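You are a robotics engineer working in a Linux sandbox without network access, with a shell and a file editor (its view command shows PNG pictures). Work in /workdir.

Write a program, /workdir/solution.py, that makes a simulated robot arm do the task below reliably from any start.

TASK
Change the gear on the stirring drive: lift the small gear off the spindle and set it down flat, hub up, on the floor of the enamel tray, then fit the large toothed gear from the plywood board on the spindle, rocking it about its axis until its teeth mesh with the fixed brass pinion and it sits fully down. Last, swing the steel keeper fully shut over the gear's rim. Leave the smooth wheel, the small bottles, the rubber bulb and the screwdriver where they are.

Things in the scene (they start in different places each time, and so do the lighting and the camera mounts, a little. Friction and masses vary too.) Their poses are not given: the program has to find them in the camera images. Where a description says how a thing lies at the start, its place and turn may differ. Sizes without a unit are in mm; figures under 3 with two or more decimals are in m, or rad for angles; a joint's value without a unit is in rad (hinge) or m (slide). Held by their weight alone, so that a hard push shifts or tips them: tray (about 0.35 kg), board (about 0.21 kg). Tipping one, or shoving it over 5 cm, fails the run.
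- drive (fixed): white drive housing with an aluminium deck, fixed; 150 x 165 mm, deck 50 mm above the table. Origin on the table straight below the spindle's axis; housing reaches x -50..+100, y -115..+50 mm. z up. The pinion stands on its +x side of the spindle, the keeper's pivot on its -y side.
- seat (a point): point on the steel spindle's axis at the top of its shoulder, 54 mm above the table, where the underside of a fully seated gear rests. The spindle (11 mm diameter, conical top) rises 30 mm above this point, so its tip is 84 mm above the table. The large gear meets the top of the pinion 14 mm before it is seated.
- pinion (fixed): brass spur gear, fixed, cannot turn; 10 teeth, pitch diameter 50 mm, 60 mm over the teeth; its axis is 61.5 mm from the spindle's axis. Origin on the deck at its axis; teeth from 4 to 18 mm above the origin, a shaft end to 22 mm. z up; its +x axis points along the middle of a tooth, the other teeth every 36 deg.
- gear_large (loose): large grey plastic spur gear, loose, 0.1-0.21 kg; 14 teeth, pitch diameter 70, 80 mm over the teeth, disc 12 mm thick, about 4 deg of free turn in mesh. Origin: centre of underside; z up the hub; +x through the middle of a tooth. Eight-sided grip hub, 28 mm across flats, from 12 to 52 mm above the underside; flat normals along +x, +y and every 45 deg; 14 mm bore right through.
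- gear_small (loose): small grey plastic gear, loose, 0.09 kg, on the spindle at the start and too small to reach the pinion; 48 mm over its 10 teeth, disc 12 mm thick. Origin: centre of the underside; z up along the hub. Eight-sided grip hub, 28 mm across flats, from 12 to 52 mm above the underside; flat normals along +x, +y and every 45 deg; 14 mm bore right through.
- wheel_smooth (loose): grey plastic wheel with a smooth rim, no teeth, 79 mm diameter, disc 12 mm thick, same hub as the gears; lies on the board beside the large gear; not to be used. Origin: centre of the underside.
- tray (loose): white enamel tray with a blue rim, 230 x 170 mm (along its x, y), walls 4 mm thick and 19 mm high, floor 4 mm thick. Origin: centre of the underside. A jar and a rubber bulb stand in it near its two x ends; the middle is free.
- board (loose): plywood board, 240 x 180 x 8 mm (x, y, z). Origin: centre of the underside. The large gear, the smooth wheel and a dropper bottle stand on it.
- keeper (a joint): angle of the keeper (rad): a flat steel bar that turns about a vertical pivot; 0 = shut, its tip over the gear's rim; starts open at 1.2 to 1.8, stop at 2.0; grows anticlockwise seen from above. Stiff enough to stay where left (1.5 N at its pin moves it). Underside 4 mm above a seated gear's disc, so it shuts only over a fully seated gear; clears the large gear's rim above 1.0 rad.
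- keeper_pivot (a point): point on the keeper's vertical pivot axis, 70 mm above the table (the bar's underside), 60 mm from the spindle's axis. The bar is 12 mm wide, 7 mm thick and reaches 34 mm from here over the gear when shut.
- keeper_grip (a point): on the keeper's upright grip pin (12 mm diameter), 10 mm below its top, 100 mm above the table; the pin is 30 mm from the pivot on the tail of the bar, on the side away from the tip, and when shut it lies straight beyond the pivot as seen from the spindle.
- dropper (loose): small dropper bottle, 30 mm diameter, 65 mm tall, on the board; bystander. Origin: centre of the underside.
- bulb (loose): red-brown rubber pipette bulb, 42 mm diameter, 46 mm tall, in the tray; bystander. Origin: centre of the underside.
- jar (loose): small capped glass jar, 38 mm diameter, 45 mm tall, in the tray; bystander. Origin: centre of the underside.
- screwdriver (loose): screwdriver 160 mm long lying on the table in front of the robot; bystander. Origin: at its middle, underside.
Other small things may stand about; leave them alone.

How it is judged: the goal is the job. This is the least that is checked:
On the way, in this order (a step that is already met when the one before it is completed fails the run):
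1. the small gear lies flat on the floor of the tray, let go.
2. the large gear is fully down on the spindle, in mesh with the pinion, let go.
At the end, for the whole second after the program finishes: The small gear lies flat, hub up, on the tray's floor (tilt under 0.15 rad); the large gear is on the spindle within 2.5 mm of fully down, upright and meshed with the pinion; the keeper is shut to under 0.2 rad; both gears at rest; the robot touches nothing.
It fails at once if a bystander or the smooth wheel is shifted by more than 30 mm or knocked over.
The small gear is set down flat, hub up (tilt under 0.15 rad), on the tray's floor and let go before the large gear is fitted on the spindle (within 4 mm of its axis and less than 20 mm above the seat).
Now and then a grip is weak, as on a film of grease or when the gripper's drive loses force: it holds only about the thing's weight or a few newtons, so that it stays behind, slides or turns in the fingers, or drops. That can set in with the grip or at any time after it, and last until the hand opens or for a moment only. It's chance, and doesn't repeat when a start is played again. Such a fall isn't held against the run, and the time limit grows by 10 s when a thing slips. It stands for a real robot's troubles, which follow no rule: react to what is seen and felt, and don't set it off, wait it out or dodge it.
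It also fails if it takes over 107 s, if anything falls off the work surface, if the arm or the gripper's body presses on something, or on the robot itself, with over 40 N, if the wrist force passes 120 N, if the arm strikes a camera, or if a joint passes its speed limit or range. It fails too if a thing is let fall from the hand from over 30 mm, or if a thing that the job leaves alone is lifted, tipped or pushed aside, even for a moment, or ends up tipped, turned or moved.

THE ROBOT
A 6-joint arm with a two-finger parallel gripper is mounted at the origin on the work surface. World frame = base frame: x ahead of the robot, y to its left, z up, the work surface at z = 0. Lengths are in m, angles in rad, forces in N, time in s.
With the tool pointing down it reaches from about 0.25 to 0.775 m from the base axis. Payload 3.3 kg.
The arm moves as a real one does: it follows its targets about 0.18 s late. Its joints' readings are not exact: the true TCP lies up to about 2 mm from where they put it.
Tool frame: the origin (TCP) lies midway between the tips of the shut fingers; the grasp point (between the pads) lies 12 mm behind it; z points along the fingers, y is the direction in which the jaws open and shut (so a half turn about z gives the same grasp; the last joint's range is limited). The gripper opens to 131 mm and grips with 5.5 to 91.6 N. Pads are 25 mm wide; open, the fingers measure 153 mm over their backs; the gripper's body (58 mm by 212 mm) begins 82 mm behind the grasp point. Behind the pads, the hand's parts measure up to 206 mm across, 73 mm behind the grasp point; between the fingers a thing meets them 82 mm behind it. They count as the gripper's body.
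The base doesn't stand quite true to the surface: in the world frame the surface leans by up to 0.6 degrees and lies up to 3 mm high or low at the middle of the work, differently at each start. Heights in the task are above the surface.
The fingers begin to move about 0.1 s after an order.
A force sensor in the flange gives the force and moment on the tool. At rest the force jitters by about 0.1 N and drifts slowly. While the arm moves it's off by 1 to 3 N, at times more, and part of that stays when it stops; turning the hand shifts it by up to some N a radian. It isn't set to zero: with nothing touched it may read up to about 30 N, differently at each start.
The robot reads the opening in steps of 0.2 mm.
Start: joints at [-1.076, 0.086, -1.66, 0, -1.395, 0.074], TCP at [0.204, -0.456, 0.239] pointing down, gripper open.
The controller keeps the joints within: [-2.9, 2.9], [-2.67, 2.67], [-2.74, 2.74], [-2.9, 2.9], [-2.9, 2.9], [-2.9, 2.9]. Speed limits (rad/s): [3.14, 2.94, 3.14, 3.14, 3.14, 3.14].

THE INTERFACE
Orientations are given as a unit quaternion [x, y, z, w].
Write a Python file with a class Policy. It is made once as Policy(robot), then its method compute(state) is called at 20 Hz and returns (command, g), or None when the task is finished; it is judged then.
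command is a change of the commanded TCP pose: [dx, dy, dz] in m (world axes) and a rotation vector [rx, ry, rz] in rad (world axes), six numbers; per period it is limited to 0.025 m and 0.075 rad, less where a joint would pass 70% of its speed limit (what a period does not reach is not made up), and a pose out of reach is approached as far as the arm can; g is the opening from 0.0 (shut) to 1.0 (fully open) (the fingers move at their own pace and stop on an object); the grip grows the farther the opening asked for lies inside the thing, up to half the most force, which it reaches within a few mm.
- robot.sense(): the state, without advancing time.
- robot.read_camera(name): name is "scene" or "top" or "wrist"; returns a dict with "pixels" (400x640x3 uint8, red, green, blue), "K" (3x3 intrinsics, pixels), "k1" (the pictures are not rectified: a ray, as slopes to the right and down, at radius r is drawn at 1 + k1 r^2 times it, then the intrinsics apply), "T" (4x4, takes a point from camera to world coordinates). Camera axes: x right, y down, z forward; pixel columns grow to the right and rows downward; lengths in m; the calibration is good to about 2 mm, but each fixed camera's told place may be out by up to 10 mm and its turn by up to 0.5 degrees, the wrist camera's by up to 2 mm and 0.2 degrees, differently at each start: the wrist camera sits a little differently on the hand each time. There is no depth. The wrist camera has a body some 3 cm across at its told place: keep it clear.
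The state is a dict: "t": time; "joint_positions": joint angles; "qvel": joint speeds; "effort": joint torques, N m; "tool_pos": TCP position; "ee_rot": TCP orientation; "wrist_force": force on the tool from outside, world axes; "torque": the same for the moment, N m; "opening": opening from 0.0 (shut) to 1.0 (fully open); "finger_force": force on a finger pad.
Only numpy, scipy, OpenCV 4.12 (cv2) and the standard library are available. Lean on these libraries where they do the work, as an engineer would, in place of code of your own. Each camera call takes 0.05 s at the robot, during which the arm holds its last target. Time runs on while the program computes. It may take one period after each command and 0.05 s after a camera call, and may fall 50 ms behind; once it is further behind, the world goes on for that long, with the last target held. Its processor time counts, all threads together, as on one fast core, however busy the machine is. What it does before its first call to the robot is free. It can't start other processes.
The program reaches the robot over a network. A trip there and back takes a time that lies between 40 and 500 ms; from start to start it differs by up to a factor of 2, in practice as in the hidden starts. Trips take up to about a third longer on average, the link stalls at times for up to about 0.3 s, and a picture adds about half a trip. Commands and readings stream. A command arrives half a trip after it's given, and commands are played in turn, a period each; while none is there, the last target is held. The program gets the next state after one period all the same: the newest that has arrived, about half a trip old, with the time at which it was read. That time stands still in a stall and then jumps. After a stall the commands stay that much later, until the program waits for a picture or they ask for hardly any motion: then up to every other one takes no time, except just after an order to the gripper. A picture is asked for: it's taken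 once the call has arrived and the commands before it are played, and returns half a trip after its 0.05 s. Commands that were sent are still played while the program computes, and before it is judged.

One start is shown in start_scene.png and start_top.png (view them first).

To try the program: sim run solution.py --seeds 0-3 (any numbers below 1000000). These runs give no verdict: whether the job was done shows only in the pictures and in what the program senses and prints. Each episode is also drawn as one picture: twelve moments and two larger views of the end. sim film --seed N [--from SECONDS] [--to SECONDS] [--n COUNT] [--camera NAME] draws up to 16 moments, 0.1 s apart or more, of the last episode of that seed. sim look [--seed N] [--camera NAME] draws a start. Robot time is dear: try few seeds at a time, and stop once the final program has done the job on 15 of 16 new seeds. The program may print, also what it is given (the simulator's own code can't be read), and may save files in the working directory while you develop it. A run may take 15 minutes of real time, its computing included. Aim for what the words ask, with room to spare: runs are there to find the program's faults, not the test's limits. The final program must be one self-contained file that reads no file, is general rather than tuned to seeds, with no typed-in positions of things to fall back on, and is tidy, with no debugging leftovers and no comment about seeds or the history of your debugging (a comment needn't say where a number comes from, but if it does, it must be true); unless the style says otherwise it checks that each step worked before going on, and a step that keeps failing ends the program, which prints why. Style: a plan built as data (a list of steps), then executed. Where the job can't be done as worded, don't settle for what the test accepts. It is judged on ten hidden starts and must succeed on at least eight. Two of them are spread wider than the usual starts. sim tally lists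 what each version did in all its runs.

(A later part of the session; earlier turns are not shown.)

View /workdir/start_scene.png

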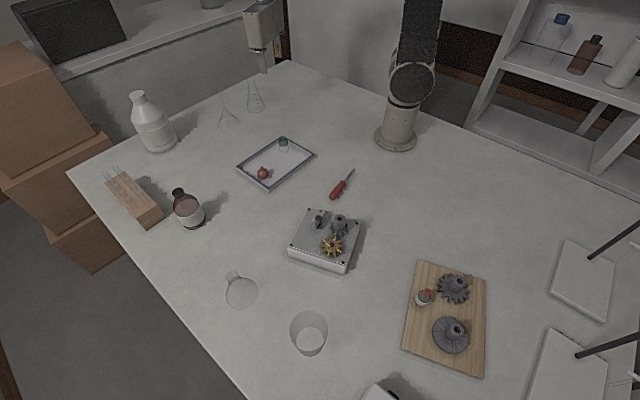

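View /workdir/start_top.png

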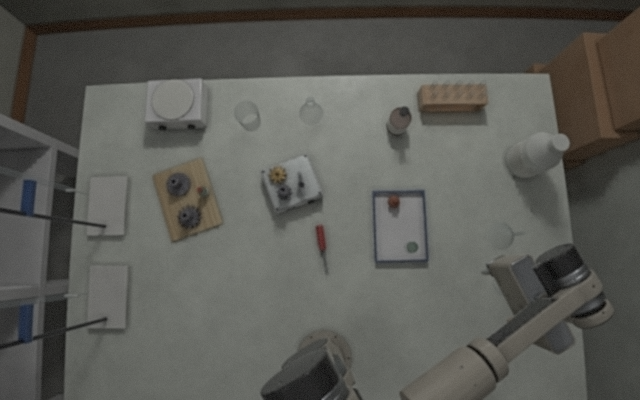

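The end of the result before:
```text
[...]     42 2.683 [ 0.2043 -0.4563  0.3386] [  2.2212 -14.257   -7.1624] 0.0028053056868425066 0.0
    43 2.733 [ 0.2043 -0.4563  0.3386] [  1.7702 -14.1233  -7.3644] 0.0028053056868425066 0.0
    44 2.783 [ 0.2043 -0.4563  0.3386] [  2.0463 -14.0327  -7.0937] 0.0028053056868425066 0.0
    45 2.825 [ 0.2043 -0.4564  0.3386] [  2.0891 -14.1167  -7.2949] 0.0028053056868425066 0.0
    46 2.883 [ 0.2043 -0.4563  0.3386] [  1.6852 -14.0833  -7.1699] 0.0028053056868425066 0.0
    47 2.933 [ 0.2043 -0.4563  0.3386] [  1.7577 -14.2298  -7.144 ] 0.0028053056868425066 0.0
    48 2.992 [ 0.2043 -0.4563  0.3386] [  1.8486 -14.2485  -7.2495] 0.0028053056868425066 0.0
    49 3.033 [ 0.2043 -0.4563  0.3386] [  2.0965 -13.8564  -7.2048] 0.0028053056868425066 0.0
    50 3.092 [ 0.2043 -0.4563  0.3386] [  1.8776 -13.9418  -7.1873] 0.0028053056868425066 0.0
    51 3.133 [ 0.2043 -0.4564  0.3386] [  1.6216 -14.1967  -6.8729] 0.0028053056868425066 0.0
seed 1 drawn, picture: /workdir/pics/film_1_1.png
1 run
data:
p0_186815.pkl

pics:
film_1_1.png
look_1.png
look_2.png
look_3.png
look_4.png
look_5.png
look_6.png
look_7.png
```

```bash
cd /workdir; cat > dev/coarse.py <<'E'
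import numpy as np, cv2, pickle, glob
class View:
    def __init__(s,shot):
        s.rgb=shot['pixels']; s.K=np.asarray(shot['K']); s.k1=shot['k1']; T=np.asarray(shot['T']); s.R=T[:3,:3]; s.c=T[:3,3]
    def project(s,P):
        q=(P-s.c)@s.R
        xy=q[...,:2]/q[...,2:]
        xy=xy*(1+s.k1*(xy**2).sum(-1,keepdims=True))
        return xy*[s.K[0,0],s.K[1,1]]+s.K[:2,2]
    def ortho(s,x0,y0,nx,ny,res,z):
        X,Y=np.meshgrid(x0+res*np.arange(nx),y0+res*np.arange(ny))
        uv=s.project(np.stack([X,Y,np.full_like(X,z)],-1)).astype(np.float32)
        return cv2.remap(s.rgb,uv,None,cv2.INTER_LINEAR)
RES=0.004;X0=0.1;Y0=-0.65
def chroma(v,z):
    o=cv2.GaussianBlur(v.ortho(X0,Y0,190,325,RES,z).astype(np.float32),(0,0),0.7)+4
    l=np.log(o); l-=np.median(l.reshape(-1,3),0)
    return l
def best(m,shape,yaws):
    b=(-9,)
    g=np.arange(-42,43)*RES; X,Y=np.meshgrid(g,g)
    m=cv2.copyMakeBorder(m,42,42,42,42,cv2.BORDER_CONSTANT)
    for a in yaws:
        t=shape(X*np.cos(a)+Y*np.sin(a),-X*np.sin(a)+Y*np.cos(a)).astype(np.float32)
        r=cv2.matchTemplate(m,t,cv2.TM_CCORR); _,v,_,p=cv2.minMaxLoc(r)
        if v>b[0]: b=(v,X0+p[0]*RES,Y0+p[1]*RES,a)
    return b
def contrast(a,b): return a/a.sum()-b/b.sum()
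def box(x,y,a,b): return np.maximum(abs(x)-a,abs(y)-b)
def coarse(v):
    yaws=np.radians(np.arange(0,180,5))
    l=chroma(v,0.015)
    blue=np.clip(l[...,2]-l[...,0],0,.3); wood=np.clip(l[...,0]-l[...,2],0,.3)
    tray=best(blue,lambda x,y:contrast(abs(box(x,y,.113,.083))<.005,abs(abs(box(x,y,.113,.083))-.016)<.005),yaws)
    board=best(wood,lambda x,y:contrast(abs(box(x,y,.12,.09)+.012)<.012,abs(box(x,y,.12,.09)-.012)<.01),yaws)
    l=chroma(v,0.066); br=np.clip(l[...,1]-l[...,2],0,.5)
    pin=best(br,lambda x,y:contrast(np.hypot(x,y)<.024,abs(np.hypot(x,y)-.042)<.008),[0])
    return tray,board,pin
if __name__=='__main__':
    d=pickle.load(open(glob.glob('data/p0*')[0],'rb'))['top']
    for f in ['start_top.png']+[f'pics/look_{i}.png' for i in range(1,7)]:
        d['pixels']=cv2.imread(f)[...,::-1].copy()
        print(np.round(np.concatenate(coarse(View(d))),3))
E
python3 dev/coarse.py
```

```text
[ 0.081  0.404 -0.254  0.     0.209  0.512  0.462  0.349  0.246  0.576
  0.146  0.   ]
[ 0.088  0.548  0.398  3.054  0.204  0.4   -0.322  0.262  0.242  0.68
  0.05   0.   ]
[ 0.064  0.388 -0.35   0.087  0.212  0.52   0.366  0.     0.287  0.66
 -0.102  0.   ]
[ 0.089  0.564  0.342  3.054  0.198  0.476 -0.422  2.531  0.257  0.68
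 -0.09   0.   ]
[ 0.085  0.52  -0.286  0.087  0.198  0.516  0.23   0.     0.258  0.532
 -0.03   0.   ]
[ 0.08   0.568 -0.326  0.     0.206  0.612  0.278  2.88   0.289  0.684
  0.078  0.   ]
[ 0.041  0.432 -0.282  2.967  0.208  0.552  0.306  0.175  0.168  0.628
 -0.054  0.   ]
```

```bash
cd /workdir; sed '/^if __name__/,$d' dev/coarse.py > dev/p1.py; cat >> dev/p1.py <<'E'
import time
from scipy.spatial.transform import Rotation as Ro
np.set_printoptions(precision=4,suppress=True,linewidth=160)
def yaw_of(q):
    R=Ro.from_quat(q).as_matrix(); return np.arctan2(R[1,0],R[0,0])
class Policy:
    def __init__(s,robot):
        s.r=robot; s.g=1.0; s.gen=s.run(); s.d=[]; s.log=[]
    def compute(s,st):
        s.st=st; s.log.append(st)
        c=next(s.gen,None)
        if c is None:
            pickle.dump((s.d,s.log),open('data/s_%d.pkl'%(time.time()%1e6),'wb')); return None
        return c,s.g
    def move(s,p,yaw):
        d=np.r_[p-s.p,0,0,yaw-s.yaw]
        T=max(np.linalg.norm(d[:3])/0.25,abs(d[5])/0.8,0.5); n=int(T/0.05)+1
        u=np.diff((1-np.cos(np.linspace(0,np.pi,n+1)))/2)
        for k in u: yield d*k
        s.p=np.array(p); s.yaw=yaw
        for i in range(8): yield np.zeros(6)
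    def shot(s,tag,c='wrist'):
        d=s.r.read_camera(c); d['tag']=tag; d['st']=s.r.sense(); s.d.append(d); print(tag,d['st']['t'],d['st']['tool_pos']-s.p,yaw_of(d['st']['ee_rot'])-s.yaw,d['st']['wrist_force'],d['st']['joint_positions']); return d
    def run(s):
        s.p=s.st['tool_pos'].copy(); s.yaw=yaw_of(s.st['ee_rot'])
        tray,board,pin=coarse(View(s.shot('top','top'))); s.shot('scene','scene')
        print(tray,board,pin)
        items=sorted([('tray',tray),('board',board),('drive',pin)],key=lambda a:a[1][2])
        for n,o in items:
            c=np.array(o[1:3]); az=np.arctan2(c[1],c[0])
            if n=='drive': c=c-[0.03,0.02]
            for z,dy in ([(0.2,0),(0.14,0),(0.14,1.2),(0.14,-1.2)] if n!='tray' else [(0.17,0)]):
                y=az+dy
                yield from s.move(np.r_[c-0.055*np.array([np.cos(y),np.sin(y)]),z],y)
                s.shot(n)
            yield from s.move(np.r_[s.p[:2],0.2],s.yaw)
E
sim run dev/p1.py --seeds 1-4; ls data
```

```text
seed 1: ran (26.39 s, 0.12 s of it while the program computed)
  peaks (forces smoothed over 0.04 s; joint_speed as a share of its limit): {'wrist_N': 1.65, 'joint_speed': 0.43}
  printed:
    top 0.1667 [-0.  0.  0.] -1.7516170076614657e-06 [  2.0971 -14.6751  -6.6507] [-1.076   0.0865 -1.6608  0.0001 -1.3952  0.074 ]
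    scene 0.5167 [ 0.  0. -0.] 3.276253572570553e-05 [  1.8345 -14.7381  -6.6557] [-1.076   0.0865 -1.6608  0.0001 -1.3952  0.074 ]
    (0.08819815516471863, 0.548, 0.398, np.float64(3.0543261909900767)) (0.20395848155021667, 0.4, -0.322, np.float64(0.2617993877991494)) (0.2406402826309204, 0.6799999999999999, 0.050000000000000044, 0)
    board 2.1167 [-0.0003 -0.0007  0.0009] -0.0012701239403012377 [  3.169  -13.6646  -6.731 ] [-0.5988  0.0018 -1.8294  0.0001 -1.3098  0.0802]
    board 3.3333 [ 0.0002 -0.0003  0.0006] 1.116357811292712e-05 [  2.8385 -13.0264  -6.5029] [-0.5974  0.0541 -1.9106  0.0001 -1.1765  0.0804]
    board 5.4833 [0.0003 0.0001 0.0002] 0.0004115182477498758 [ 2.6151 -9.5601 -6.4451] [-0.7062  0.1472 -1.8101  0.0001 -1.1838 -1.2289]
    board 9.1167 [ 0.     -0.0003  0.0003] -0.00018364740104059862 [  0.0044 -15.4911  -6.5051] [-0.5003  0.1477 -1.8093  0.0001 -1.1847  1.3776]
    drive 13.1833 [ 0.     -0.0004  0.0007] -0.00038295780149019687 [  3.5121 -11.4399  -6.3418] [ 0.105   0.3454 -1.4358  0.0001 -1.36    0.0319]
    drive 14.3917 [ 0.0002 -0.0002  0.0005] 0.0003235370844221208 [  3.1748 -11.0745  -6.5099] [ 0.1055  0.3874 -1.5132 -0.0003 -1.241   0.0319]
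    drive 16.525 [0.0001 0.0002 0.0002] 0.0007054053655410897 [ 0.4658 -8.7248 -6.9484] [ 0.0232  0.4814 -1.3853 -0.0003 -1.2743 -1.2508]
    drive 20.1833 [-0.     -0.0005  0.0005] -2.723180905084277e-05 [  2.3745 -14.8118  -6.9435] [ 0.1845  0.475  -1.3937 -0.0003 -1.2739  1.3112]
    tray 24.0 [ 0.     -0.0006  0.0006] -0.000554708752758426 [ 2.9592 -9.5112 -6.5891] [ 0.6867  0.43   -1.3895  0.0001 -1.3224  0.0591]
seed 2: ran (26.2 s, 0.22 s of it while the program computed)
  peaks (forces smoothed over 0.04 s; joint_speed as a share of its limit): {'wrist_N': 1.83, 'joint_speed': 0.42}
  printed:
    top 0.25 [-0. -0. -0.] -3.735840977792115e-05 [ -0.6418  -5.5991 -21.9594] [-1.076   0.0865 -1.6608  0.0001 -1.3952  0.074 ]
    scene 0.7417 [-0. -0. -0.] -2.425412906181812e-05 [ -0.4912  -5.0528 -21.8764] [-1.076   0.0865 -1.6608  0.0001 -1.3952  0.074 ]
    (0.06507189571857452, 0.41200000000000003, -0.378, np.float64(0.08726646259971647)) (0.21507178246974945, 0.52, 0.346, np.float64(0.0)) (0.29137110710144043, 0.6799999999999999, -0.118, 0)
    tray 2.35 [-0.0002 -0.0008  0.0011] -0.00139079010689247 [ -0.985   -5.0669 -21.4516] [-0.6706  0.1389 -1.7498  0.0001 -1.2519  0.0732]
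    drive 5.2417 [-0.0003 -0.0007  0.001 ] -0.0010355365848554177 [ -0.9085  -4.8377 -22.0241] [-0.1532  0.3797 -1.3905  0.0001 -1.3706  0.0196]
    drive 6.5333 [ 0.0001 -0.0002  0.0005] 7.340347994932994e-06 [ -0.2935  -5.4631 -22.0923] [-0.1522  0.421  -1.4681  0.0001 -1.2525  0.0196]
    drive 8.725 [0.0002 0.0002 0.0002] 0.0004743192194094359 [ -1.4821  -4.3931 -22.7204] [-0.2321  0.5174 -1.3343  0.0001 -1.2894 -1.2608]
    drive 12.4417 [-0.     -0.0004  0.0004] -0.00015763818531500107 [ -0.2227  -6.4315 -22.2465] [-0.0741  0.5081 -1.3472  0.0001 -1.287   1.2979]
    board 16.575 [ 0.0002 -0.0005  0.0005] -0.00034511252517888114 [ -0.5501  -4.4764 -22.0442] [ 0.6512  0.2799 -1.5189 -0.0003 -1.3425  0.0645]
    board 17.8583 [ 0.0004 -0.0001  0.0007] 0.00014724717897052209 [ -1.6898  -4.1526 -21.5874] [ 0.6517  0.3241 -1.5955 -0.0003 -1.2216  0.0645]
    board 20.0667 [-0.0003  0.0004  0.0001] 0.0009026414755608503 [ -2.6082  -4.481  -22.4817] [ 0.5645  0.4134 -1.4792 -0.0003 -1.2483 -1.2235]
    board 23.7333 [ 0.0002 -0.0003  0.0004] -0.00019540785889926582 [ -0.3899  -5.4098 -21.8039] [ 0.732   0.4138 -1.4779  0.0001 -1.2497  1.345 ]
seed 3: ran (26.61 s, 0.15 s of it while the program computed)
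  peaks (forces smoothed over 0.04 s; joint_speed as a share of its limit): {'wrist_N': 1.67, 'joint_speed': 0.42}
  printed:
    top 0.1667 [0. 0. 0.] -1.609269672386837e-05 [7.1577 0.1489 1.0486] [-1.076   0.0865 -1.6608  0.0001 -1.3952  0.074 ]
    scene 0.5583 [-0.  0. -0.] -2.6007621944046377e-05 [ 7.2891 -0.1078  1.1292] [-1.076   0.0865 -1.6608  0.0001 -1.3952  0.074 ]
    (0.08582651615142822, 0.536, 0.346, np.float64(3.0543261909900767)) (0.20044824481010437, 0.48, -0.41800000000000004, np.float64(2.6179938779914944)) (0.25903213024139404, 0.672, -0.07799999999999996, 0)
    board 2.2333 [-0.0006 -0.0006  0.0011] -0.0013816386555491889 [6.2537 0.1198 0.0294] [-0.6543  0.3091 -1.4812  0.0001 -1.3506  0.0635]
    board 3.4333 [ 0.0002 -0.0003  0.0005] -9.582898008009266e-06 [ 6.3523 -0.4667  0.4454] [-0.6531  0.3533 -1.5581  0.0001 -1.2301  0.0633]
    board 5.625 [0.0003 0.0001 0.0002] 0.00042472892731570955 [ 6.6366 -0.1861 -0.0701] [-0.7393  0.4433 -1.4382  0.0001 -1.2598 -1.2233]
    board 9.2667 [-0.     -0.0004  0.0004] -0.0002504201210828949 [ 6.6873 -1.0099  0.3886] [-0.5744  0.4435 -1.4375  0.0001 -1.2605  1.3423]
    drive 13.1667 [-0.0004 -0.0004  0.0005] -0.0005554637034770188 [5.9842 0.1041 0.0548] [-0.0934  0.3426 -1.4397  0.0001 -1.36    0.0227]
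    drive 14.3833 [ 0.0002 -0.0003  0.0006] 0.00022221213587735045 [6.3283 0.2061 0.3514] [-0.0928  0.3844 -1.5171 -0.0003 -1.2399  0.0226]
    drive 16.5167 [ 0.0001  0.0009 -0.0001] 1.43490883774966e-06 [ 5.0757 -0.5545  0.2426] [-0.1736  0.4793 -1.389  -0.0003 -1.2728 -1.258 ]
    drive 20.1917 [-0.     -0.0004  0.0005] -2.020887419629247e-07 [ 6.9981 -0.3745  0.6481] [-0.013   0.4707 -1.3997 -0.0003 -1.2718  1.3027]
    tray 24.2 [ 0.     -0.0005  0.0005] -0.0005394072390577653 [ 5.7827 -0.3238  0.522 ] [ 0.6358  0.3323 -1.5185  0.0001 -1.291   0.0631]
seed 4: ran (25.57 s, 0.06 s of it while the program computed)
  peaks (forces smoothed over 0.04 s; joint_speed as a share of its limit): {'wrist_N': 2.83, 'joint_speed': 0.43}
  printed:
    top 0.2167 [-0.  0.  0.] 9.143938790368011e-06 [-18.3488  -1.6655  -5.211 ] [-1.076   0.0865 -1.6608  0.0001 -1.3952  0.074 ]
    scene 0.5417 [-0.  0.  0.] 1.363260862641269e-06 [-18.6402  -1.7621  -5.3888] [-1.076   0.0865 -1.6608  0.0001 -1.3952  0.074 ]
    (0.08495092391967773, 0.536, -0.278, np.float64(0.08726646259971647)) (0.19548526406288147, 0.52, 0.238, np.float64(0.08726646259971647)) (0.25849050283432007, 0.54, -0.026000000000000023, 0)
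    tray 2.7083 [-0.0004 -0.0005  0.0007] -0.0009896492636237708 [-17.1212  -1.8671  -5.1842] [-0.4122  0.2484 -1.6228  0.0001 -1.2702  0.0672]
    drive 5.225 [ 0.0003 -0.001   0.0006] -0.0012140370153945479 [-15.2017  -2.1204  -5.5839] [-0.0163 -0.0005 -1.8323  0.0001 -1.3098  0.033 ]
    drive 6.5 [ 0.0003 -0.0002  0.0009] -8.677548798957657e-05 [-15.6392  -2.5068  -5.0886] [-0.0146  0.0499 -1.9145  0.0001 -1.1763  0.0335]
    drive 8.675 [0.0001 0.0002 0.0001] 0.0004819039604169184 [-13.5141  -1.0069  -5.6926] [-0.12    0.1492 -1.8082  0.0001 -1.184  -1.2724]
    drive 12.3 [-0.     -0.0004  0.0005] -0.0002450794207171647 [-17.3593  -1.1837  -5.6871] [ 0.0867  0.139  -1.8188  0.0001 -1.1849  1.3351]
    board 15.9833 [ 0.0001 -0.0004  0.0007] -0.0006201226138907168 [-14.8751  -2.1139  -5.3887] [ 0.5     0.1484 -1.6737 -0.0002 -1.319   0.0715]
    board 17.3083 [ 0.0002 -0.0001  0.0006] 0.0002404079094602274 [-15.2558  -1.8641  -5.0892] [ 0.5006  0.1972 -1.7516 -0.0001 -1.1927  0.0711]
    board 19.5083 [-0.      0.      0.0002] 0.0005192666052613593 [-13.9966   0.7524  -5.0921] [ 0.4035  0.287  -1.6434 -0.0002 -1.2107 -1.2262]
    board 23.175 [ 0.0002 -0.0004  0.0004] -9.669184836247346e-05 [-16.911   -2.3846  -5.0828] [ 0.5879  0.2873 -1.6428 -0.0002 -1.2115  1.3588]
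seed 1 drawn, picture: /workdir/pics/film_5_1.png
seed 2 drawn, picture: /workdir/pics/film_5_2.png
seed 3 drawn, picture: /workdir/pics/film_5_3.png
seed 4 drawn, picture: /workdir/pics/film_5_4.png
4 run
p0_186815.pkl
s_218810.pkl
s_218811.pkl
```

```bash
cd /workdir; python3 -c "
import cv2,numpy as np,pickle,glob
for k,f in enumerate(sorted(glob.glob('data/s_*'))):
    d,l=pickle.load(open(f,'rb'))
    im=[x['pixels'][:280,:,::-1] for x in d[2:]]
    cv2.imwrite(f'm{k}.png',np.vstack([np.hstack(im[i:i+3]) for i in (0,3,6)]))
    for x in d:
        if x['tag']=='drive' : D=x if abs(x['st']['joint_positions'][5])<.5 else D
        if x['tag']=='board' : B=x if abs(x['st']['joint_positions'][5])<.5 else B
    cv2.imwrite(f'z{k}.png',np.hstack([cv2.resize(X['pixels'][:280,200:460,::-1],None,fx=3.5,fy=3.5,interpolation=cv2.INTER_CUBIC) for X in (D,B)]))
"
```

View /workdir/m0.png

View /workdir/z0.png

View /workdir/z1.png

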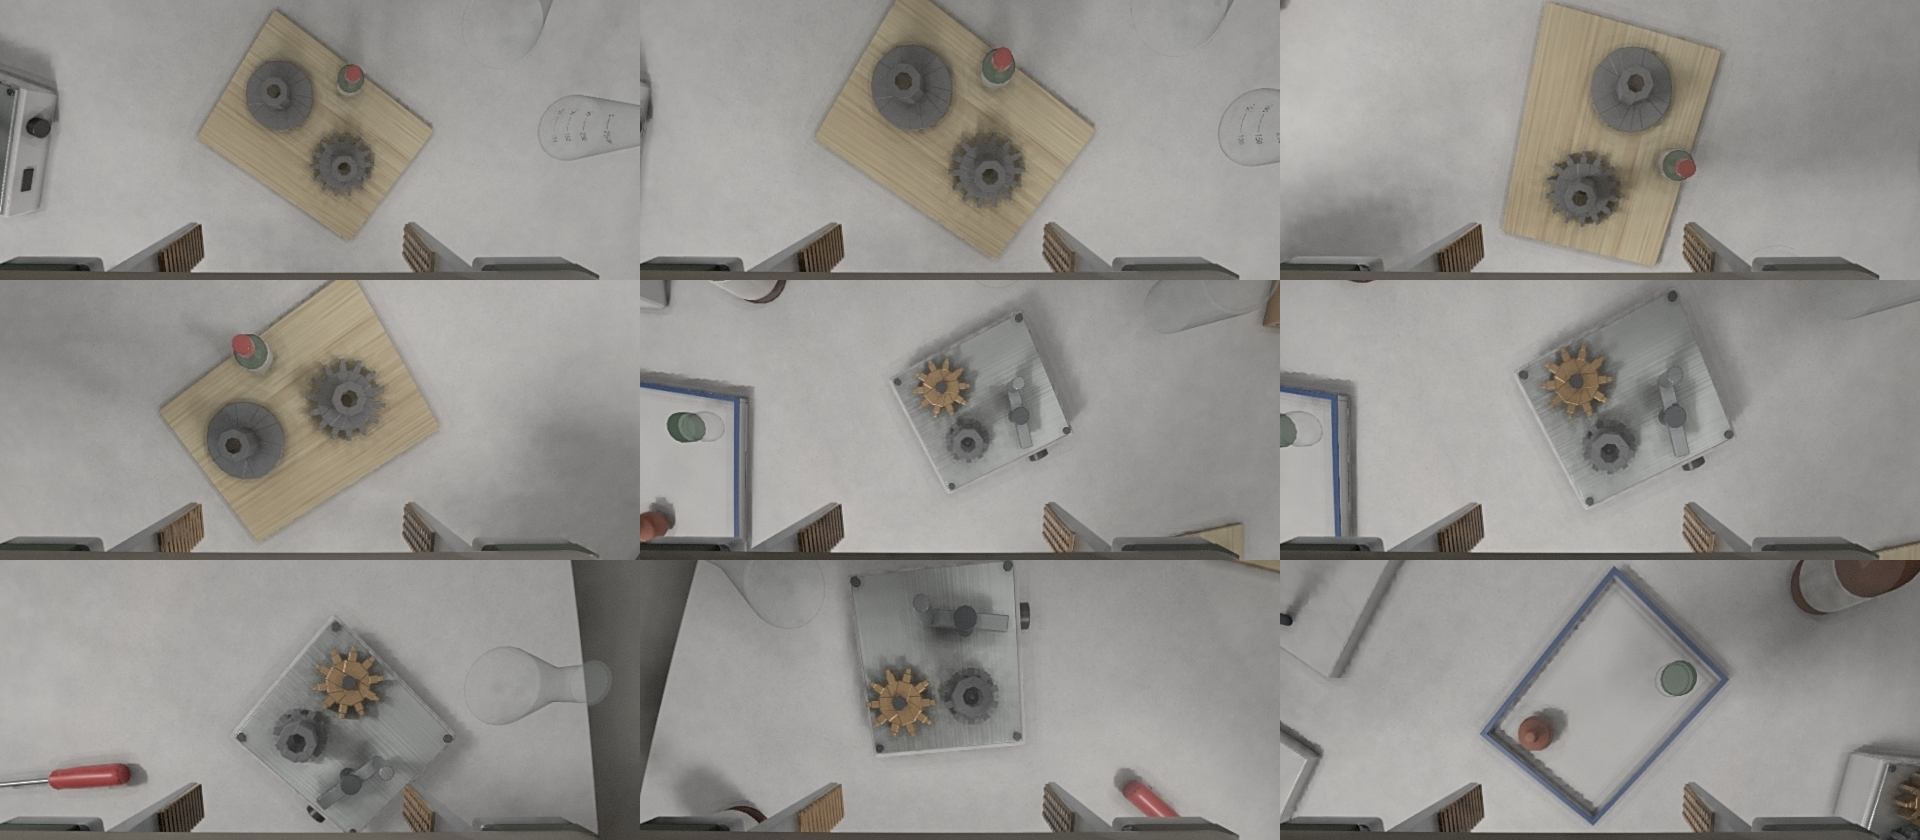

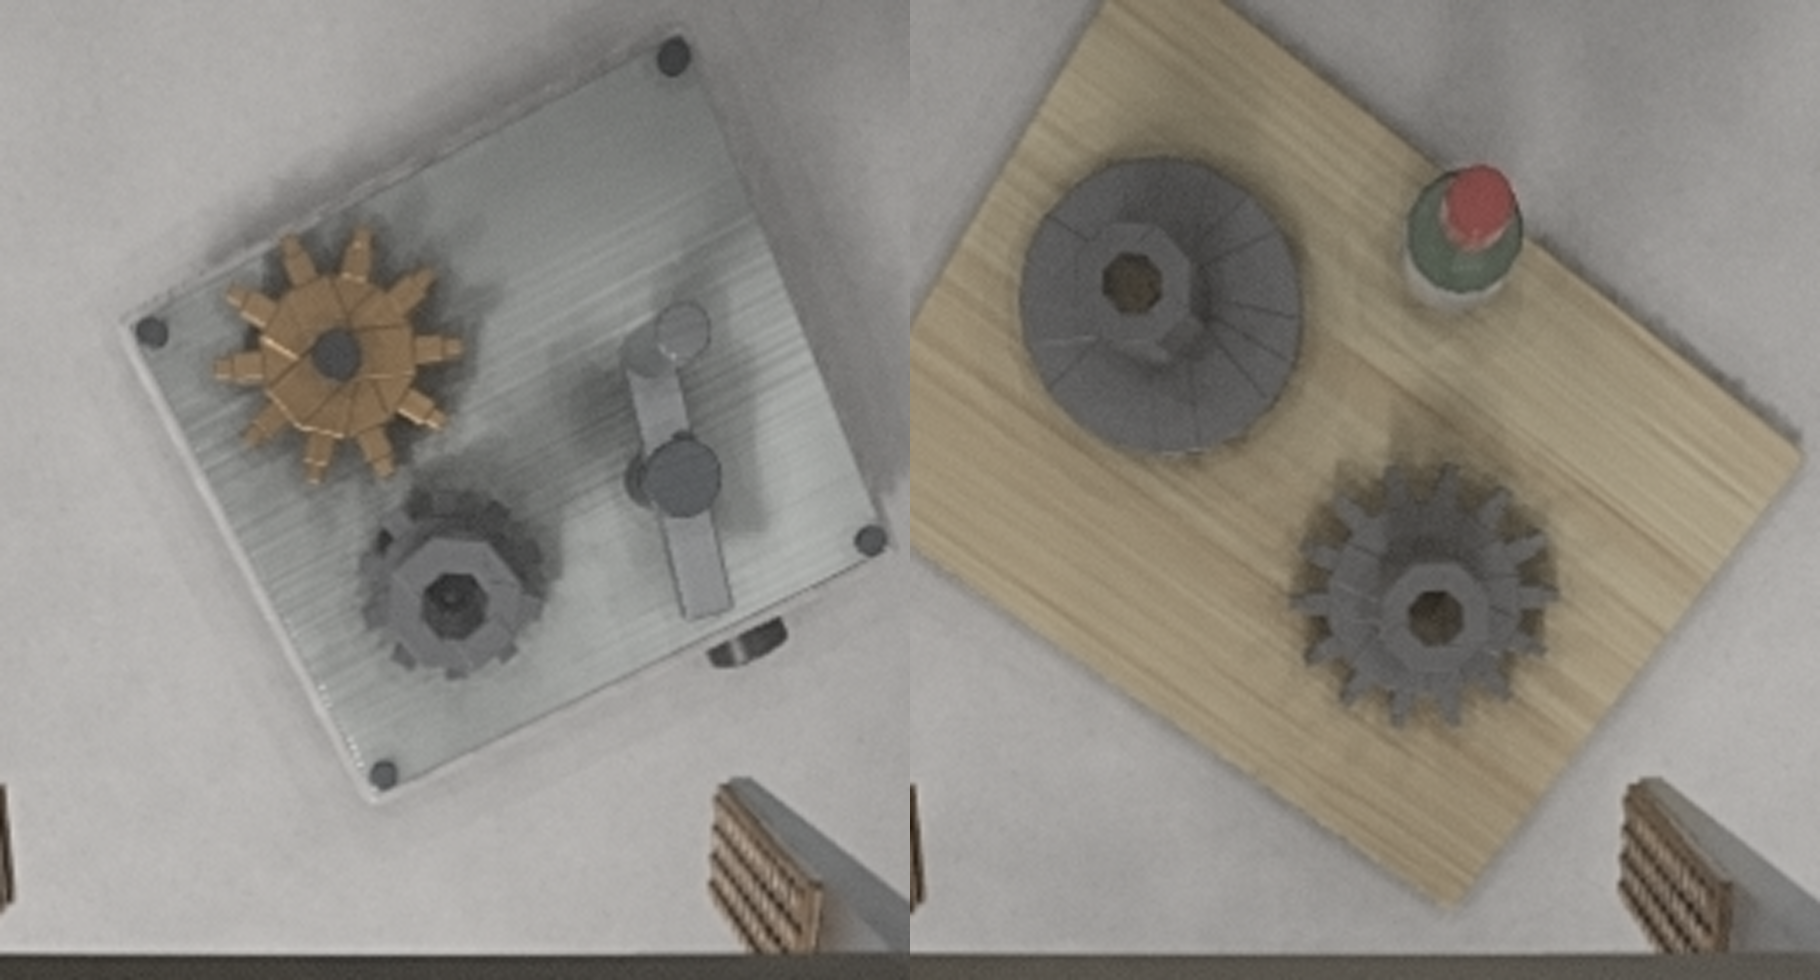

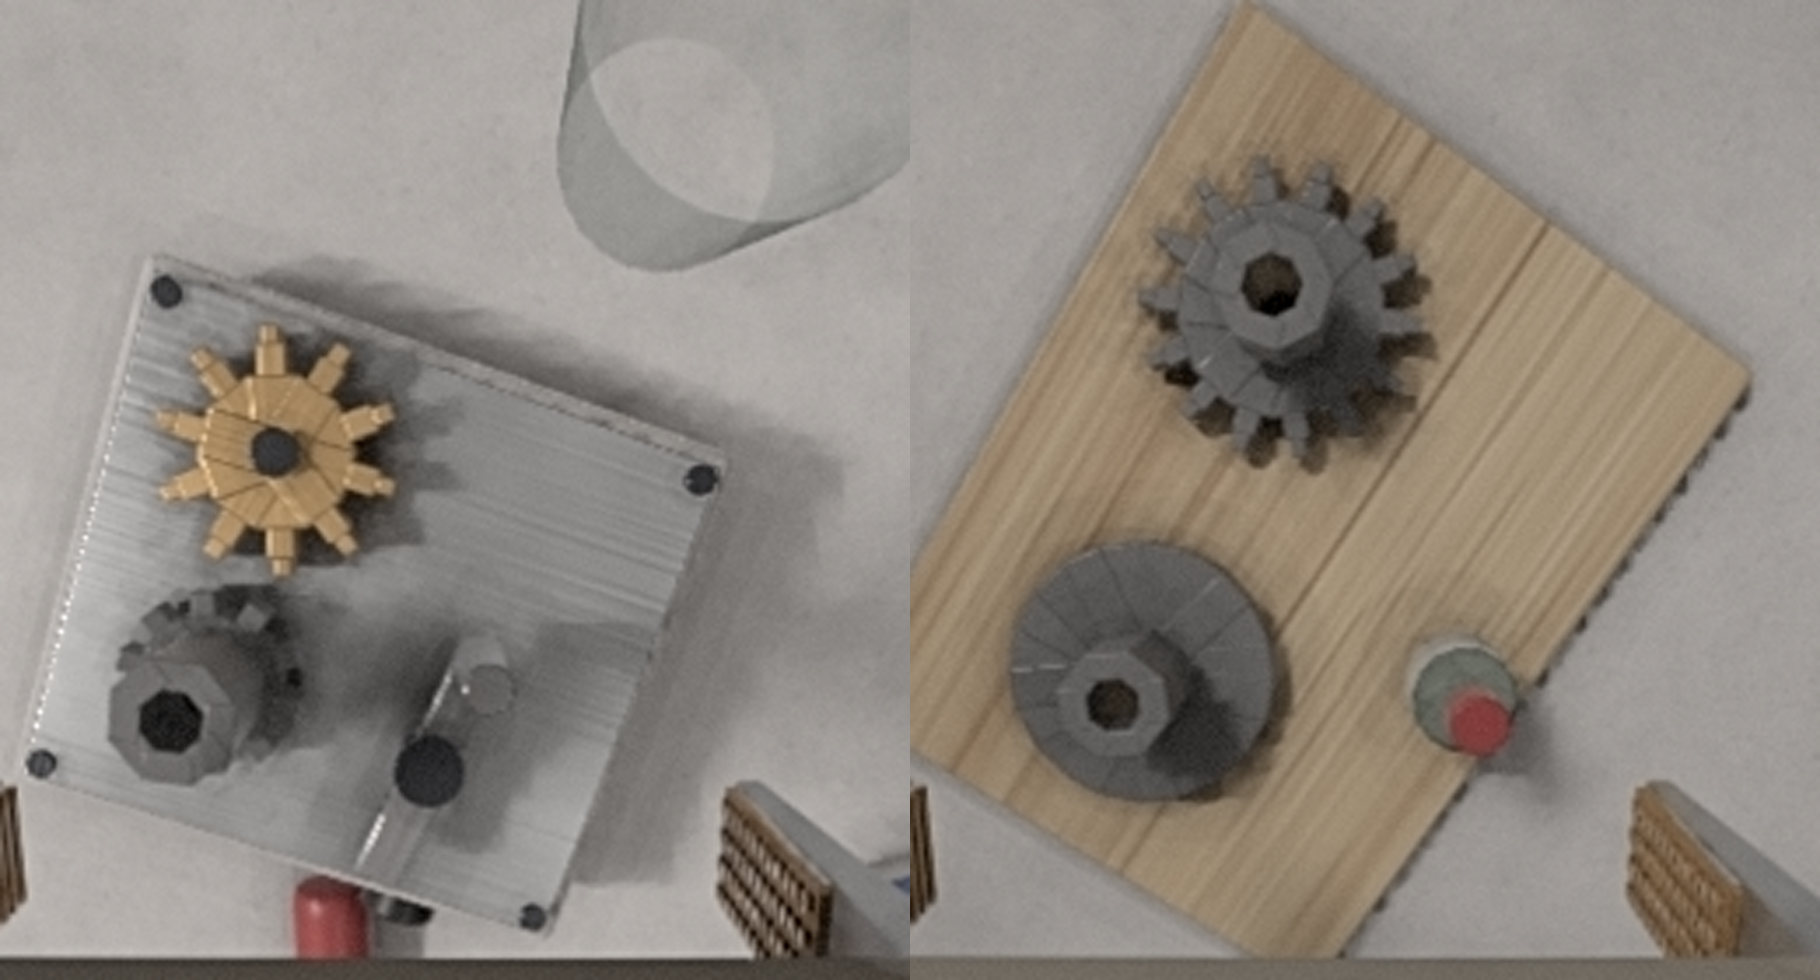

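```bash
cd /workdir; cat > dev/meas.py <<'E'
import sys; sys.path.insert(0,'dev')
from coarse import *
from scipy.optimize import least_squares
np.set_printoptions(precision=1,suppress=True,linewidth=160)
def back(v,uv,z):
    xy=(np.array(uv)-v.K[:2,2])/v.K[0,0]; u=xy.copy()
    for i in range(5): u=xy/(1+v.k1*(u**2).sum())
    d=v.R@np.r_[u,1]; return v.c+d*(z-v.c[2])/d[2]
def blob(v,uv,r):
    g=v.rgb.astype(float).mean(2); uv=np.array(uv,float)
    for it in range(6):
        a=np.linspace(0,2*np.pi,24,endpoint=False); n=np.c_[np.cos(a),np.sin(a)]
        s=np.arange(-2.5,2.6,.25); P=uv+n[:,None]*(r+s)[None,:,None]
        p=cv2.remap(g.astype(np.float32),P.astype(np.float32),None,cv2.INTER_CUBIC); e=r+s[np.argmax(np.gradient(p,axis=1),1)]
        x=least_squares(lambda x:n@x[:2]+x[2]-e,[0,0,r],loss='cauchy',f_scale=.3).x; uv+=x[:2]; r=x[2]
    return uv,r
pts={0:[(152,332),(673,55),(870,540),(384,774),(337,354),(684,478),(683,330),(453,604)],1:[(166,292),(701,478),(532,916),(41,762),(275,452),(430,770),(490,690),(170,720)]}
out=[]
for k,f in enumerate(sorted(glob.glob('data/s_*'))):
    d,l=pickle.load(open(f,'rb')); V=[View(x) for x in d if x['tag']=='drive']; B=[View(x) for x in d if x['tag']=='board']
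    Q=[]
    for p,z,r in zip(pts[k],[.052]*4+[.072,.08,.11,.106],[4.3]*4+[6.5,10,7.5,9]):
        P=back(V[1],(np.array(p)+.5)/3.5-.5+[200,0],z)
        for it in range(2):
            obs=[(v,)+blob(v,v.project(P),r*np.linalg.norm(P-V[1].c)/np.linalg.norm(P-v.c)) for v in V if 8<v.project(P)[1]<265]
            o=least_squares(lambda P:np.concatenate([v.project(P)-uv for v,uv,_ in obs]),P,loss='soft_l1',f_scale=.5); P=o.x
        Q.append(P); print(P*1e3,np.array([rr*((P-v.c)@v.R)[2]/v.K[0,0]*1e3 for v,_,rr in obs]),o.fun)
    Q=np.array(Q); ex=Q[0]-Q[3]+Q[1]-Q[2]; a=np.arctan2(ex[1],ex[0]); R=np.array([[np.cos(a),np.sin(a),0],[-np.sin(a),np.cos(a),0],[0,0,1]])
    print(((Q-Q[4])@R.T+[.0615,0,.072])*1e3)
    out.append(V[1].ortho(Q[4,0]-.045,Q[4,1]-.045,900,900,1e-4,Q[4,2]-.004))
    if k==1:
        P=back(B[1],(np.array((1286-910,312)))/3.5+[200,0],.02); out.append(B[1].ortho(P[0]-.045,P[1]-.045,900,900,1e-4,.02))
cv2.imwrite('m.png',np.hstack(out[1:])[...,::-1])
E
python3 dev/meas.py
```

View /workdir/m.png

```text
[689.8  86.4  72.3] [3.8 3.9 3.8 3.7] [ 1.2  0.2 -0.1 -0.1 -0.  -0.3  0.   0. ]
[758.2 -28.7  69.9] [4.1 4.1 4.  4.2] [-0.5  1.2  0.5 -0.4  0.1 -0.5  0.2 -0.1]
[653.8 -97.9  51.9] [4.3 4.2] [ 0.  -0.1 -0.   0.1]
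[588.1  25.2  78. ] [3.7 3.6 4.  3.7] [ 0.5 -1.3  0.1  0.1 -0.6 -0.3 -0.  -0. ]
[686.3  41.   90.3] [5.9 5.6 5.8 5.7] [ 0.3  0.5  0.1 -0.   0.1 -0.3 -0.2  0. ]
[665.6 -35.2  98.6] [8.7 8.5 8.4 8.4] [-0.2 -0.4  0.3  0.1  0.2  0.1  0.2  0.3]
[692.4 -26.7 120.7] [5.5 5.5 5.8 5.8] [-0.9  0.9  0.4  0.   1.  -0.3  0.1 -0.1]
[637.4  12.4 123.1] [6.7 6.5 6.4 6.7] [ 0.3 -0.7  0.   0.1 -0.   0.   0.1  0.3]
[[  88.8   36.4   53.9]
 [  85.   -97.3   51.6]
 [ -40.2 -100.1   33.6]
 [ -30.    39.1   59.7]
 [  61.5    0.    72. ]
 [   3.3  -53.4   80.3]
 [  30.4  -60.5  102.4]
 [   4.8    2.   104.8]]
[713.5 -95.   58.3] [3.8 3.9 3.8 3.7] [ 0.1  0.1 -0.3 -0.4 -2.1 -0.  -0.  -1.6]
[ 646.6 -218.1   60.1] [3.8 3.9 3.8 4. ] [-0.4 -0.3 -0.3 -0.4 -2.   0.1  0.3 -2. ]
[ 535.9 -158.6   58.8] [3.6 3.7 3.9 4.1] [-0.1 -0.9 -0.2 -0.1 -2.  -0.1  0.3 -1.8]
[602.3 -34.8  58.6] [3.9 3.9 4.1 3.8] [ 0.2 -0.6 -0.4 -0.2 -2.2 -0.1  0.2 -1.5]
[ 670.5 -116.5   78.9] [5.8 5.9 5.7 5.7] [ 0.  -0.1 -0.4 -0.2 -2.5  0.   0.  -1.8]
[ 590.6 -139.2   86.4] [8.6 8.5 8.9 8.7] [-0.3 -0.7 -0.2 -0.3 -2.4  0.1  0.3 -1.9]
[ 616.  -155.3  129.4] [6.8 5.3 5.8 5.8] [ 0.3 -1.2 -1.1  1.6 -0.1 -0.2  0.  -2. ]
[618.3 -88.1 112.3] [6.5 6.6 6.8 6.6] [ 0.4 -0.7 -0.5 -0.1 -2.7 -0.1  0.1 -1.8]
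[[  89.1   39.4   51.5]
 [  88.7 -100.8   53.2]
 [ -36.9 -101.    51.9]
 [ -37.3   39.6   51.7]
 [  61.5    0.    72. ]
 [   2.   -57.8   79.6]
 [  32.   -60.1  122.5]
 [   2.1    0.3  105.4]]
```

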